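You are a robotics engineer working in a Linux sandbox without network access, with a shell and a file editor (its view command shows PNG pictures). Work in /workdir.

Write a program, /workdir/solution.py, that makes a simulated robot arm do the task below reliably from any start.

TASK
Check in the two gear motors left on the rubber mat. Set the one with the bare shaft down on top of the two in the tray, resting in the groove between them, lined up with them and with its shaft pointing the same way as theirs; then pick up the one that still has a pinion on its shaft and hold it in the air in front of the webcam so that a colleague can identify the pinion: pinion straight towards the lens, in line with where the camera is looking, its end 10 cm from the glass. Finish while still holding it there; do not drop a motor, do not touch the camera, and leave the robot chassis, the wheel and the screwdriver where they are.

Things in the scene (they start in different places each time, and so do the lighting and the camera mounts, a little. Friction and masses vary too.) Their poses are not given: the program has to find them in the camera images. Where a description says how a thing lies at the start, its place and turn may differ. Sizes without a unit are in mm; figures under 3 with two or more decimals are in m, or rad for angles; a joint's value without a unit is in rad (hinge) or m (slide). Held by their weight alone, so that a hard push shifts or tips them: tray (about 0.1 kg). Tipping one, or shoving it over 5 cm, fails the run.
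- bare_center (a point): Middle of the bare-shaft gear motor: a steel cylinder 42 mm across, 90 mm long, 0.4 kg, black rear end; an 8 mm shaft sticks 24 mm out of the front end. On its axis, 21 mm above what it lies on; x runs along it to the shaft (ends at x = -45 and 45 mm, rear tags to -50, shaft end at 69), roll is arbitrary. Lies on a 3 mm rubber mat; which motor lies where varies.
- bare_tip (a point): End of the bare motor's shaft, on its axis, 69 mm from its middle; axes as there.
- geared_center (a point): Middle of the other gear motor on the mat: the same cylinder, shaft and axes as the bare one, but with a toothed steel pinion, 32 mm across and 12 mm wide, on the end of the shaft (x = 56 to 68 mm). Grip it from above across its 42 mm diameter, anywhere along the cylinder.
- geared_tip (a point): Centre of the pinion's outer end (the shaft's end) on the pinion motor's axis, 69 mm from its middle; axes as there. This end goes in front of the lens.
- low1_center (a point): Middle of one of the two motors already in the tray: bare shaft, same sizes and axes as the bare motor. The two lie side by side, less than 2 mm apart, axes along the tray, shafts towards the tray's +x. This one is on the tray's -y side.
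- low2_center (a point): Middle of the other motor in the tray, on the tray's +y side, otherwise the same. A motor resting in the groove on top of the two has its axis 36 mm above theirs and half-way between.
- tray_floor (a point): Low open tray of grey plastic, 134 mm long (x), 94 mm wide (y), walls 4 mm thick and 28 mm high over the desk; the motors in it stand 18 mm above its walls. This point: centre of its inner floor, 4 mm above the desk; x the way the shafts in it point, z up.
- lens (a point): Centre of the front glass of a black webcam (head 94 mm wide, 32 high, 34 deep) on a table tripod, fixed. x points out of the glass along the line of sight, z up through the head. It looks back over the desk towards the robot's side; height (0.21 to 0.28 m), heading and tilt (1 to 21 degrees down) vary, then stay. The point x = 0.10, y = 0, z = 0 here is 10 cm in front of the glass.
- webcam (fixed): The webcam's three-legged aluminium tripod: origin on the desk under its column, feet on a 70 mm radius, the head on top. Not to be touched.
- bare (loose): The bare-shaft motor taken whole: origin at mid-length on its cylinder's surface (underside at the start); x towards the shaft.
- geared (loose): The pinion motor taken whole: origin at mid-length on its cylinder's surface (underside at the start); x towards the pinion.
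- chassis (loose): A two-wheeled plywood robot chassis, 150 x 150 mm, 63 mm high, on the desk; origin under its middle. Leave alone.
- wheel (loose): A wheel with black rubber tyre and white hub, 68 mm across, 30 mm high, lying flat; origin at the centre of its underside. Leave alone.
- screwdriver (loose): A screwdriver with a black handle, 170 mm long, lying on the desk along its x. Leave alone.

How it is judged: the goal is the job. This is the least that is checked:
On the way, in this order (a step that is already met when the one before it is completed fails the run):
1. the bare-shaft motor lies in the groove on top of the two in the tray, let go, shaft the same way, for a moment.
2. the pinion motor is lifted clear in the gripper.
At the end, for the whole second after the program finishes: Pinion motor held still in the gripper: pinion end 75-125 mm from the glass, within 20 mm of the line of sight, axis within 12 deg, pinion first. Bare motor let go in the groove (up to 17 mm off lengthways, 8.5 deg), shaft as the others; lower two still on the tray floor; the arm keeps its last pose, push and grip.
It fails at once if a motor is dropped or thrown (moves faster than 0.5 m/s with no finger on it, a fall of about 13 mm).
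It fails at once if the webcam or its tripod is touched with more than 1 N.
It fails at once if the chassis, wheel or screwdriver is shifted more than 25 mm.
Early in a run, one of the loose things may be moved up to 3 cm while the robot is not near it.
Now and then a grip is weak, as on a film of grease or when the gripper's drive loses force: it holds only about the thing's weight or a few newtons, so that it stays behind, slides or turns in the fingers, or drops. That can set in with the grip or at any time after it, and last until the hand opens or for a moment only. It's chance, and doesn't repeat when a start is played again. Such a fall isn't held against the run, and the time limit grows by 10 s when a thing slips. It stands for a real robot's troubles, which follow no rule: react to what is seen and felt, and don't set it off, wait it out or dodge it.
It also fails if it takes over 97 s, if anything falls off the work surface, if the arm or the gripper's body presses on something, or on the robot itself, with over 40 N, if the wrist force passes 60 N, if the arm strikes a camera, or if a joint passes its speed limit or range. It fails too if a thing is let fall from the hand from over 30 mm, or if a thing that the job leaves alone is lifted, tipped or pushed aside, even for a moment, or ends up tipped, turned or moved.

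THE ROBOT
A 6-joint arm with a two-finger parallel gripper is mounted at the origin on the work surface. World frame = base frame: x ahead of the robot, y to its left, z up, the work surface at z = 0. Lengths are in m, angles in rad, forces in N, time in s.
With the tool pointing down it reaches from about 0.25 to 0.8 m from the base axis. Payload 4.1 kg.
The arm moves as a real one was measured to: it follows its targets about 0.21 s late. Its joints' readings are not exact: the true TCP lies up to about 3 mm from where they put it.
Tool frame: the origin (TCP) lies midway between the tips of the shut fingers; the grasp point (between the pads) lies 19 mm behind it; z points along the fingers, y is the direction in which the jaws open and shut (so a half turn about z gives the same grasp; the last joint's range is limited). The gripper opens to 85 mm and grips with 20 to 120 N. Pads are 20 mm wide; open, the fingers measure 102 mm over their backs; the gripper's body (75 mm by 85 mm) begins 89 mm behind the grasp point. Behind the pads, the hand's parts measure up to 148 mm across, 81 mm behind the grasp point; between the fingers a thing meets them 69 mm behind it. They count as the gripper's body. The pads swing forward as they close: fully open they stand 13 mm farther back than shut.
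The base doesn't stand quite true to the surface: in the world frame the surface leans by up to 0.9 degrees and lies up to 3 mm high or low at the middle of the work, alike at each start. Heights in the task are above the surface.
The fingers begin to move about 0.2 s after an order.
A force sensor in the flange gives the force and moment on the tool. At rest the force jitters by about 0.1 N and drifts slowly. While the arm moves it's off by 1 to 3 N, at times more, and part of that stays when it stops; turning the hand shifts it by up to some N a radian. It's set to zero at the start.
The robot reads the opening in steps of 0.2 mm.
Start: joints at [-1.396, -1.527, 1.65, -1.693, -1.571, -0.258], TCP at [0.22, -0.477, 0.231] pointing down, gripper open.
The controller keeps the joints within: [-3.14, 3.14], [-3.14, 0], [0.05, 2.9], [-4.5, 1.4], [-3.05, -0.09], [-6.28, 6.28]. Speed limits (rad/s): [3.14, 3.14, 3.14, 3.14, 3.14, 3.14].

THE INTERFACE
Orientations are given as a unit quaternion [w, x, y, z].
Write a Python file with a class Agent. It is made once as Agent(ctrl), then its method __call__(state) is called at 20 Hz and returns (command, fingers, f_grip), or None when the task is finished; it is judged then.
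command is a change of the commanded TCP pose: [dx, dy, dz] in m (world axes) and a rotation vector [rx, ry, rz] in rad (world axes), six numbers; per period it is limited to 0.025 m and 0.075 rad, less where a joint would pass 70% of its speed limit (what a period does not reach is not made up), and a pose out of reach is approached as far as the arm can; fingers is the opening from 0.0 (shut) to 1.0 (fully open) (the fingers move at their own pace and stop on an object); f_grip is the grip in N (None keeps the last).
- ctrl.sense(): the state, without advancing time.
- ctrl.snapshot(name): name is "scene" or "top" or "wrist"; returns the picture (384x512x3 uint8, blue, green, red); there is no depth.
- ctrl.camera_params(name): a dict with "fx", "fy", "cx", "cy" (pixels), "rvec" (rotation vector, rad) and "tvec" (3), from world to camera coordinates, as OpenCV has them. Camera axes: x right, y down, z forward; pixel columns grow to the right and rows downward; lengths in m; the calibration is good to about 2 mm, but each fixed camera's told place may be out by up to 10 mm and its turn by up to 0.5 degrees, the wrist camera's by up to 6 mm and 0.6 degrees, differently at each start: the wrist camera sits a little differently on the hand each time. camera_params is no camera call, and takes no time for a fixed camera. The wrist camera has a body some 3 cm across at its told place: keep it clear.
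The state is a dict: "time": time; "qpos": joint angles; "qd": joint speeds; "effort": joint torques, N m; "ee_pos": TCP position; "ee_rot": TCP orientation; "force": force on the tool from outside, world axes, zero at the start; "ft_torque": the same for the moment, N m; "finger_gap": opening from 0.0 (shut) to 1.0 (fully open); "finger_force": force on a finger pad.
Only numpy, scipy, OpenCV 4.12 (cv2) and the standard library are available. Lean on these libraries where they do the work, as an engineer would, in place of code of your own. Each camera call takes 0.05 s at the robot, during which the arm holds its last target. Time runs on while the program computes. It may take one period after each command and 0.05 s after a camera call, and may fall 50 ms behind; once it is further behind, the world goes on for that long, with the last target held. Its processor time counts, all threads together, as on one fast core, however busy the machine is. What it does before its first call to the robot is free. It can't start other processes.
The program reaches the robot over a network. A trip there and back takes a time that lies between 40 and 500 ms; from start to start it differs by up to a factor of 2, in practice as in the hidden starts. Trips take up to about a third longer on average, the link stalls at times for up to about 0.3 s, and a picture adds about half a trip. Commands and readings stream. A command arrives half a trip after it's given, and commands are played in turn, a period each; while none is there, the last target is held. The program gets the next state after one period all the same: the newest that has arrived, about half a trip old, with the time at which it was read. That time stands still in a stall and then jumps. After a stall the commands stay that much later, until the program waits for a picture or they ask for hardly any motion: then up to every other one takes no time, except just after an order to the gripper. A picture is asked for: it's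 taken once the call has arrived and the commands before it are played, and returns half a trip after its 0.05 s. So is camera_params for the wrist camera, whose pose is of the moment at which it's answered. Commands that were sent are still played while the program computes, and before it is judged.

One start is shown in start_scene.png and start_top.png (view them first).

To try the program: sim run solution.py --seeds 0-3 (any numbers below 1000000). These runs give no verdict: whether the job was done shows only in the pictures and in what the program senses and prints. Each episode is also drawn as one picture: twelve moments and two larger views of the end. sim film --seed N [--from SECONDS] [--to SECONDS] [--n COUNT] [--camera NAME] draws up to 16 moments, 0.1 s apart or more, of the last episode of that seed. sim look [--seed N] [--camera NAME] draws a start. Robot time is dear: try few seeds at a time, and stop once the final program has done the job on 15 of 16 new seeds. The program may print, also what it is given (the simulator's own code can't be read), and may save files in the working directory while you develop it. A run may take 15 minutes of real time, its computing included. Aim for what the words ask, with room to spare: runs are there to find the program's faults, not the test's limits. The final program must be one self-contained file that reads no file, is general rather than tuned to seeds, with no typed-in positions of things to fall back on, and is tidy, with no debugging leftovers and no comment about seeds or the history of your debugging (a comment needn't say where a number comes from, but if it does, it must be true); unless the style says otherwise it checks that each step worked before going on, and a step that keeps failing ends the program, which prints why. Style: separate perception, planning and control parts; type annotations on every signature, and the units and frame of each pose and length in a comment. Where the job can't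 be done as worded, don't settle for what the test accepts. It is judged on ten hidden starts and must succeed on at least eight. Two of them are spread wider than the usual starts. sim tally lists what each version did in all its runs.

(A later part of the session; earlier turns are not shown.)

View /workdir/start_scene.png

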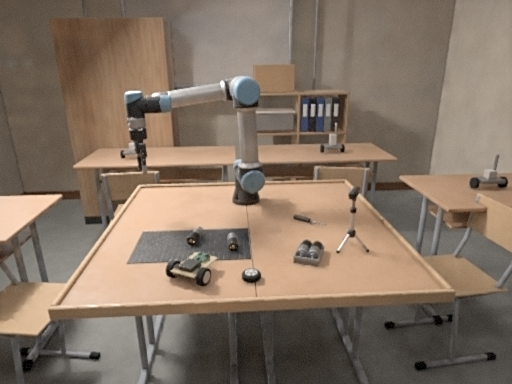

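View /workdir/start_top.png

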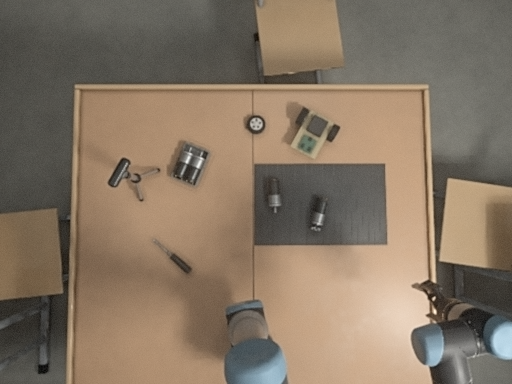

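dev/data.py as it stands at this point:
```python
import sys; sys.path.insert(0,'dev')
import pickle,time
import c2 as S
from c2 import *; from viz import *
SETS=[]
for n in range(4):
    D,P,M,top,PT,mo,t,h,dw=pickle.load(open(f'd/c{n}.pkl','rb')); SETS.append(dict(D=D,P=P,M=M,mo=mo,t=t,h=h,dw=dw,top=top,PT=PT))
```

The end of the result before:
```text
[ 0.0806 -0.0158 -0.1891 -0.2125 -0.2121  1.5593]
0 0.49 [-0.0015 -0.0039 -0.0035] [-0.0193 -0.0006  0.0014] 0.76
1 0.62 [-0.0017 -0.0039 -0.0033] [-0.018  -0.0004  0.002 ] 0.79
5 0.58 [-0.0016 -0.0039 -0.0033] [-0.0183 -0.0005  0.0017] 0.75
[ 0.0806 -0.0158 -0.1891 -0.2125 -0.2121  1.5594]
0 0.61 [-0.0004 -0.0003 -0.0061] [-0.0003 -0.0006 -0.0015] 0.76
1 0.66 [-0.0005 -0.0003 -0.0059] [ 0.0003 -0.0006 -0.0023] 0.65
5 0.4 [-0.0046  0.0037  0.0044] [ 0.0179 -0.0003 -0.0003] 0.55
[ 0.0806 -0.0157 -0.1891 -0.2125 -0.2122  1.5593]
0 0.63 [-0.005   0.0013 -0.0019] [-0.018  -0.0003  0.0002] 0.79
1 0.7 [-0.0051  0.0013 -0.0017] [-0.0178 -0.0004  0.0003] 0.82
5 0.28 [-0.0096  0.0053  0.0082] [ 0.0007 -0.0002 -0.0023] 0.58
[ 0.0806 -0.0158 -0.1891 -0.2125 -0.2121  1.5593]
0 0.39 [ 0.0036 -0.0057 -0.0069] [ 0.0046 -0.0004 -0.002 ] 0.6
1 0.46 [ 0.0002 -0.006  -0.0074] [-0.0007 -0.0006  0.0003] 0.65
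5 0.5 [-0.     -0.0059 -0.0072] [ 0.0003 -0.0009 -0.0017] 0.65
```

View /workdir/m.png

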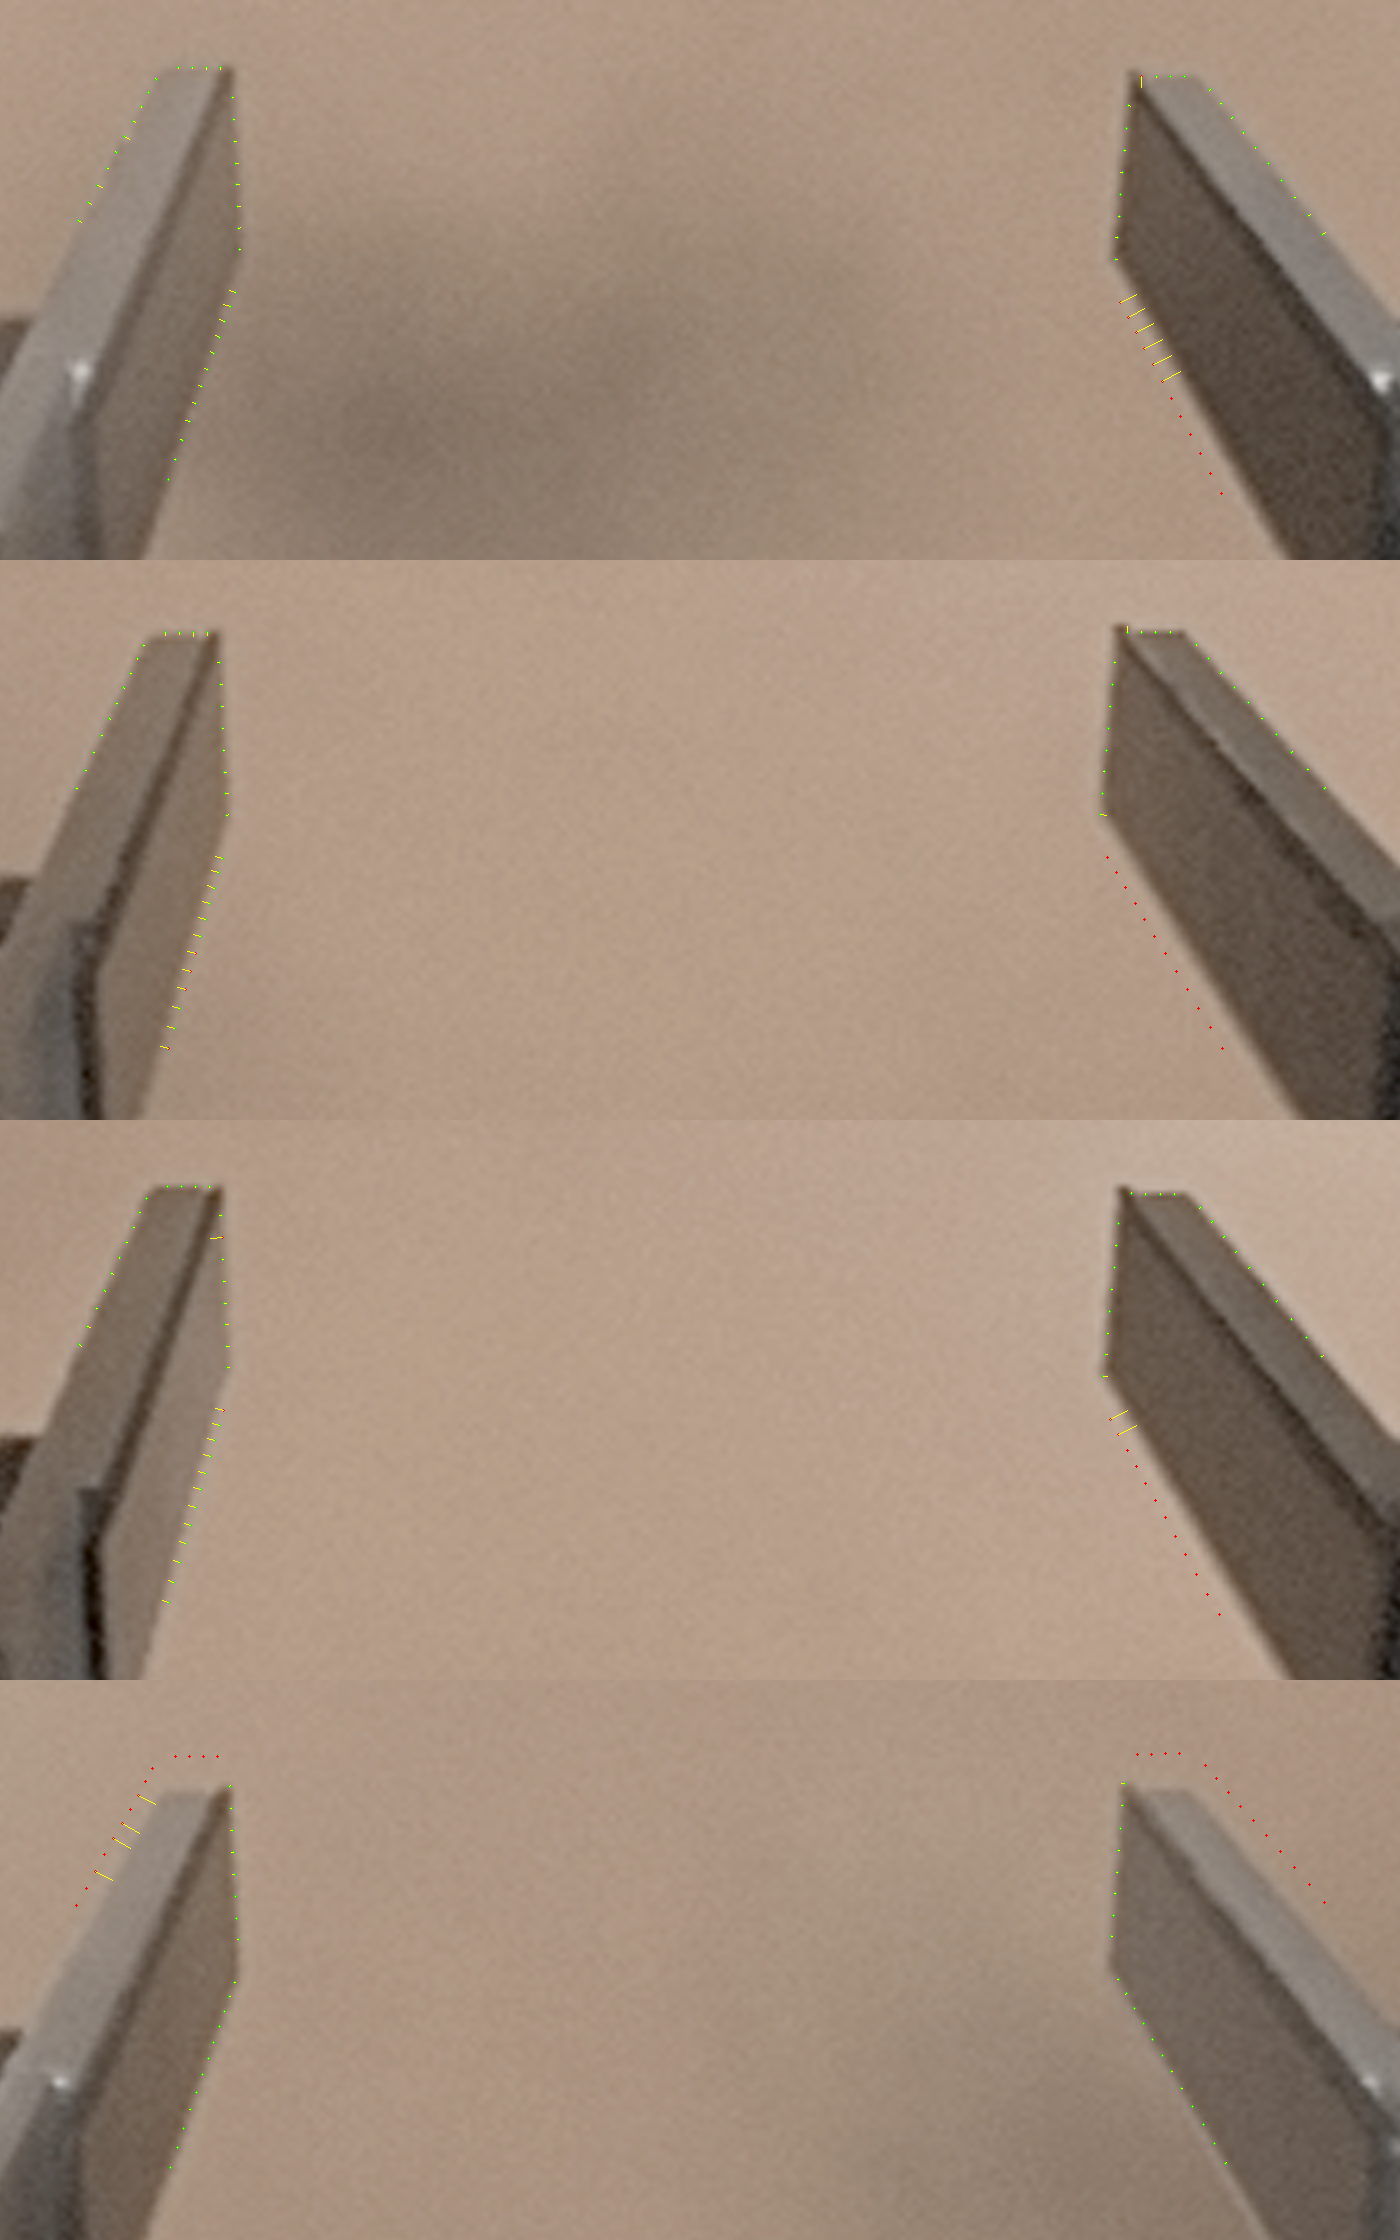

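```bash
cd /workdir; cat > dev/t5.py <<'E'
from data import *
I=[]
for n in (0,2,3):
    s=SETS[n]
    for k in (5,6,7,8,9,10):
        v=View(s['D'][k][1],s['P'],s['D'][k][2]@s['M'])
        def box(eye):
            o=webcam_edges(eye); return edge_rows(o,unit(np.roll(o,-1,0)-np.roll(o,1,0)),unit(o-[-HEAD_BACK,0,0]),1)
        if k==5:
            _,p=search_model(box,[make_pose((0,0,z))@s['h']@make_pose(yaw=a) for z in np.arange(-.04,.041,.01) for a in np.arange(-.2,.21,.05)],v,35)
        _,p=search_model(box,[p],v,15)
        c=v.project(p[:3,3]-p[:3,0]*.012).round().astype(int); a=v.image[c[1]-48:c[1]+48,c[0]-72:c[0]+72]
        I.append(cv2.resize((255*(a/255.)**.6).astype('u1'),None,fx=4.5,fy=4.5,interpolation=cv2.INTER_CUBIC))
grid(I[:15],3)
E
python3 dev/t5.py
```

View /workdir/m.png

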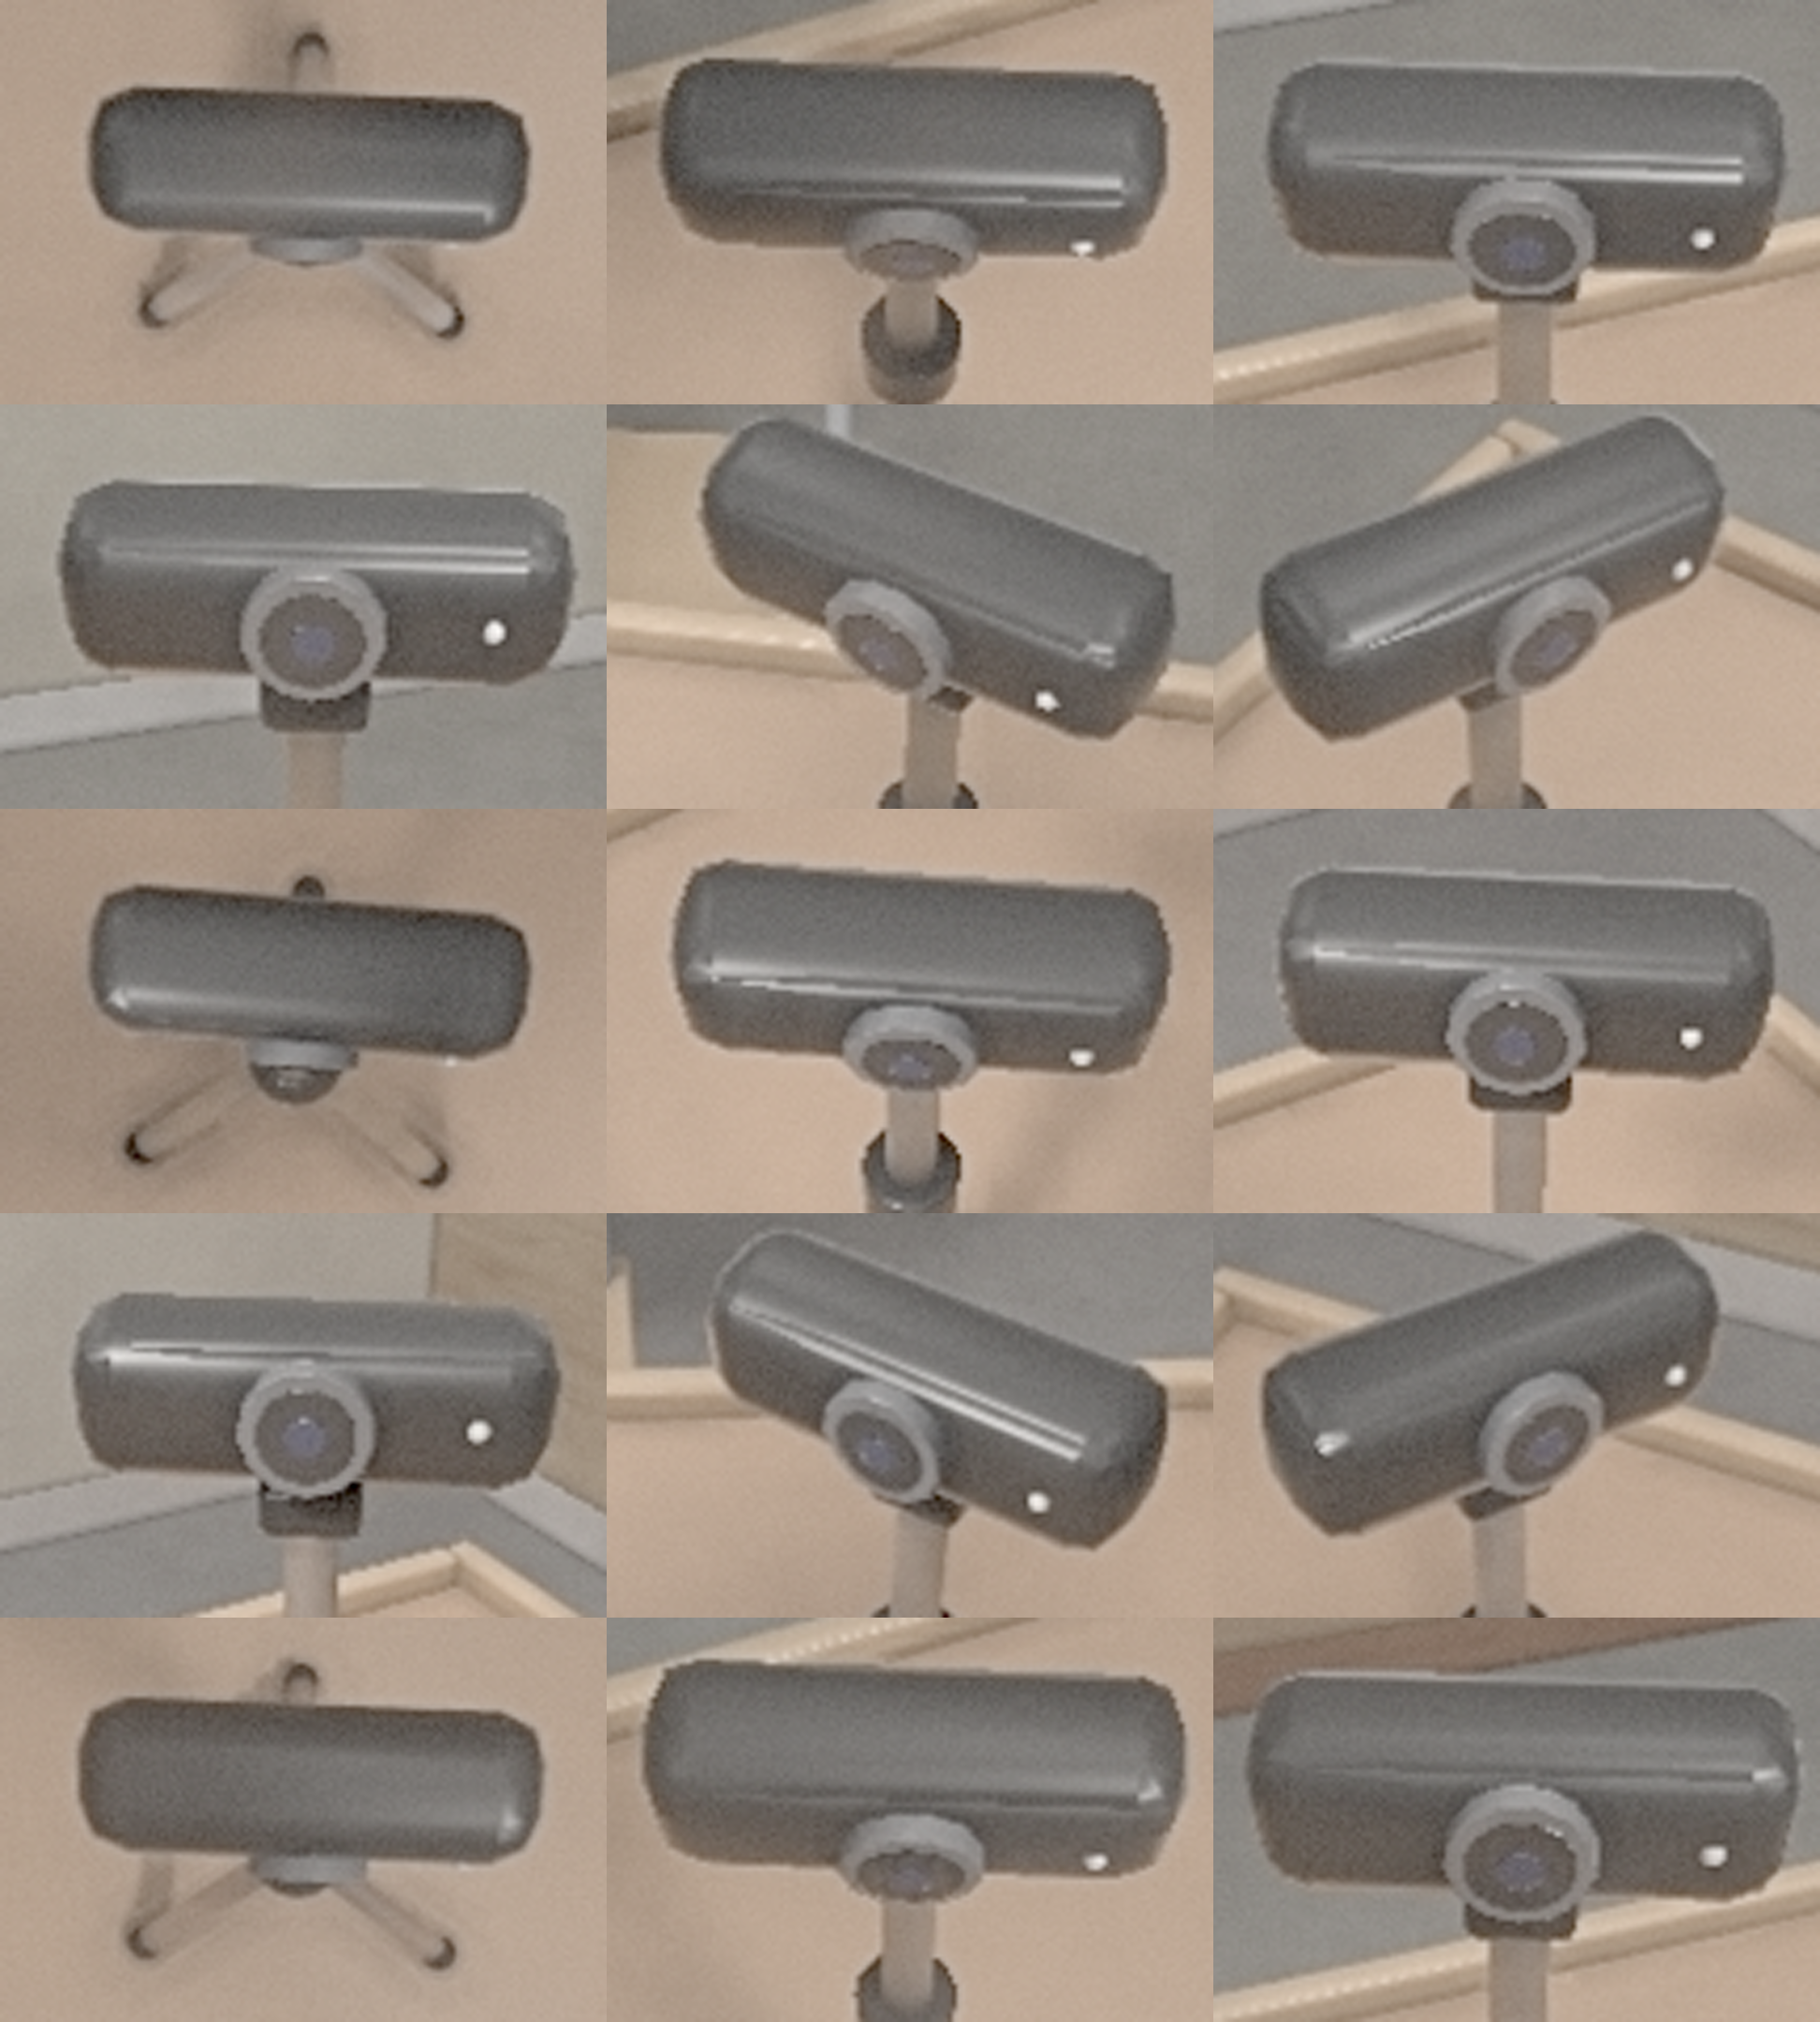

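```bash
cd /workdir; cat > dev/t6.py <<'E'
from data import *
names='hx hy hz r ry back ringR ringD glassR ledy ledx padw pado padt padtip padlean'.split()
g0=np.array([17,47,16,10,8,21.5,12.5,4.5,9,32,-4,10,49,-13.5,-13,0])*1e-3
def circle(c,r,n,pol,a0=0,a1=2*np.pi):
    a=a0+(a1-a0)*(np.arange(n)+.5)/n; out=np.c_[0*a,np.sin(a),np.cos(a)]
    return edge_rows(c+r*out,np.c_[0*a,np.cos(a),-np.sin(a)],out,pol)
def cam(g,front):
  def m(eye):
    half=g[:3]; D=g[[3,4,3]]; c=np.array([-g[5],0,0]); sight=unit(c-eye)
    u=unit(np.array([0,1,0])-sight[1]*sight); w=np.cross(sight,u)
    a=np.r_[np.linspace(-1.2,1.2,10),np.pi+np.linspace(-1.2,1.2,10)]
    n=np.outer(np.cos(a),u)+np.outer(np.sin(a),w)
    f=lambda n:c+np.sign(n)*(half-D)+D*unit(D*n)
    rays=unit(f(n)-eye); n=unit(n-rays*np.sum(n*rays,1,keepdims=True))
    rows=[edge_rows(f(n),np.cross(rays,n),n,1)]
    for s in(-1,1):
        n=s*unit(np.cross(sight,[0,1,0])); n=unit(np.cross(f(n)-eye,[0,1,0]))*s; p=f(n)
        ys=np.array([-34,-30,-26,-22,-18,18,22,26,30,34])*1e-3
        rows.append(edge_rows(p+np.outer(ys,[0,1,0]),np.array([0,1,0]),n,1))
    if front:
        rows+=[circle([0,0,0],g[8],20,1),circle([-g[7],0,0],g[6],10,-1,-1.2,1.2),circle([g[10],g[9],0],.002,6,-1)]
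    return np.vstack(rows)
  return m
def pads(g):
  def m(eye):
    r=[]
    for s in(-1,1):
        y=s*.0425; w=g[11]; yo=s*g[12]; zt=g[14]
        r+=[line_edge((-w,y,-.016),(-w,y+s*g[15],-.047),(-1,0,0),12,1),line_edge((w,yo,-.016),(w,yo+s*g[15],-.045),(0,s,0),10,0),line_edge((-.008,y,zt),(.008,y,zt),(0,0,1),8,1),line_edge((w,s*.0445,g[13]),(w,s*.0475,g[13]),(0,0,1),4,0)]
    return np.vstack(r)
  return m
if __name__=='__main__':
  U=[SETS[n] for n in(0,2,3)]; X=[]
  for s in U:
    v=View(s['D'][1][1],s['P'],s['M']); m=pads(g0)
    sc,p=search_model(m,[make_pose((0,0,z)) for z in(-.006,-.003,0,.003,.006)],v,15)
    f=fit_model(m,p,[v],[.005,.005,.005,.003,.003,.005],(3,2,2)); M=inverse(f.pose)@s['M']; print(f.support)
    s['pv']=[View(s['D'][k][1],s['P'],M) for k in(0,1)]
    V=s['V']=[View(d[1],s['P'],d[2]@M) for d in s['D'][5:]]
    _,p=search_model(cam(g0,0),[make_pose((0,0,z))@s['h']@make_pose(yaw=a) for z in np.arange(-.04,.041,.01) for a in np.arange(-.2,.21,.05)],V[0],35)
    p=fit_model(cam(g0,0),p,V[:1],[.02,.02,.02,0,.01,.2]).pose
    p=fit_model(cam(g0,0),p,V,[.02,.02,.02,0,.01,.2],(10,6,3)).pose
    c=make_pose((-g0[5],0,0)); _,p=search_model(cam(g0,1),[p@c@make_pose(pitch=a)@inverse(c) for a in np.arange(-.25,.26,.03)],V[3],4)
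    p=fit_model(cam(g0,1),p,V[2:],[.02,.02,.02,0,.2,.2],(4,3,2)).pose
    X+=[pose_twist(inverse(s['M'])@M),np.r_[p[:3,3],Rotation.from_matrix(p[:3,:3]).as_euler('ZYX')]]
  x=np.r_[g0,np.ravel(X)]; ng=len(g0)
  def items(x):
    for i,s in enumerate(U):
        h,w=x[ng+12*i:ng+12*i+12].reshape(2,6); M=s['M']@twist_pose(h); p=make_pose(w[:3],w[3],w[4])
        for k,(v,d) in enumerate(zip(s['V'],s['D'][5:])):
            v.pose=d[2]@M; yield cam(x,k>0),p,v
        for v in s['pv']:
            v.pose=M; yield pads(x),np.eye(4),v
  x0=x.copy()
  for it,reach in enumerate((4,3,3,2,2)):
    F=[match_edges(*a,reach) for a in items(x)]
    def res(x):
        r=[f.strength*(np.sum((image_edges(*a)[1]-f.pixels)*f.normals,1)-f.offsets) for a,f in zip(items(x),F)]
        H=x[ng:].reshape(-1,12)
        pr=(x[:ng]-g0)/.004; pr[14]*=100; pr[1]*=10
        return np.r_[np.concatenate(r),pr,(H[:,:6]/[.004,.004,.004,.005,.005,.005]).ravel()*.5,H[:,11]]
    o=least_squares(res,x,loss='cauchy',f_scale=.5,x_scale=.001,max_nfev=8); x=o.x
    print(dict(zip(names,(x[:ng]*1e3).round(1).tolist())),np.median(abs(o.fun)))
  print(x[ng:].reshape(-1,12)); pickle.dump(x,open('d/shape.pkl','wb'))
  grid([draw(S,*a,440) for a in items(x)][:20],4)
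E
time python3 dev/t6.py
```

View /workdir/m.png

```text
0.8970588235294118
0.8823529411764706
0.9117647058823529
{'hx': 15.3, 'hy': 47.0, 'hz': 15.6, 'r': 6.7, 'ry': 9.1, 'back': 21.6, 'ringR': 11.9, 'ringD': 6.6, 'glassR': 8.5, 'ledy': 32.7, 'ledx': -4.3, 'padw': 8.6, 'pado': 49.9, 'padt': -9.6, 'padtip': -13.0, 'padlean': 0.0} 0.16240149481575816
{'hx': 15.3, 'hy': 47.2, 'hz': 14.5, 'r': 5.3, 'ry': 8.4, 'back': 22.3, 'ringR': 11.2, 'ringD': 8.6, 'glassR': 8.4, 'ledy': 33.3, 'ledx': -4.4, 'padw': 8.7, 'pado': 49.9, 'padt': -9.8, 'padtip': -13.0, 'padlean': -0.0} 0.12739461988229386
{'hx': 15.4, 'hy': 48.4, 'hz': 14.7, 'r': 6.2, 'ry': 9.0, 'back': 22.9, 'ringR': 10.4, 'ringD': 10.9, 'glassR': 8.3, 'ledy': 33.6, 'ledx': -4.8, 'padw': 8.7, 'pado': 49.9, 'padt': -9.8, 'padtip': -13.0, 'padlean': -0.0} 0.12898604534191965
{'hx': 15.6, 'hy': 48.8, 'hz': 14.4, 'r': 6.3, 'ry': 9.8, 'back': 22.9, 'ringR': 10.2, 'ringD': 11.7, 'glassR': 8.4, 'ledy': 33.7, 'ledx': -5.0, 'padw': 8.7, 'pado': 49.9, 'padt': -9.7, 'padtip': -13.0, 'padlean': 0.0} 0.08737771432303731
{'hx': 15.6, 'hy': 49.2, 'hz': 14.5, 'r': 6.6, 'ry': 10.4, 'back': 22.9, 'ringR': 9.9, 'ringD': 12.3, 'glassR': 8.5, 'ledy': 33.8, 'ledx': -5.2, 'padw': 8.6, 'pado': 50.0, 'padt': -9.6, 'padtip': -13.0, 'padlean': 0.0} 0.08624270523721009
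[[ 0.0015 -0.002   0.0032 -0.0026  0.0083 -0.0092  0.6118  0.382   0.2067 -1.9441  0.0197  0.    ]
 [-0.0005 -0.0044  0.0003  0.0003 -0.0072 -0.0034  0.6415  0.3091  0.2017 -2.1753 -0.0184  0.    ]
 [ 0.0059  0.0002  0.0069  0.0063  0.0002  0.0033  0.6263  0.354   0.2135 -1.9638 -0.0632  0.    ]]

real	1m5.894s
user	1m15.857s
sys	0m0.708s
```

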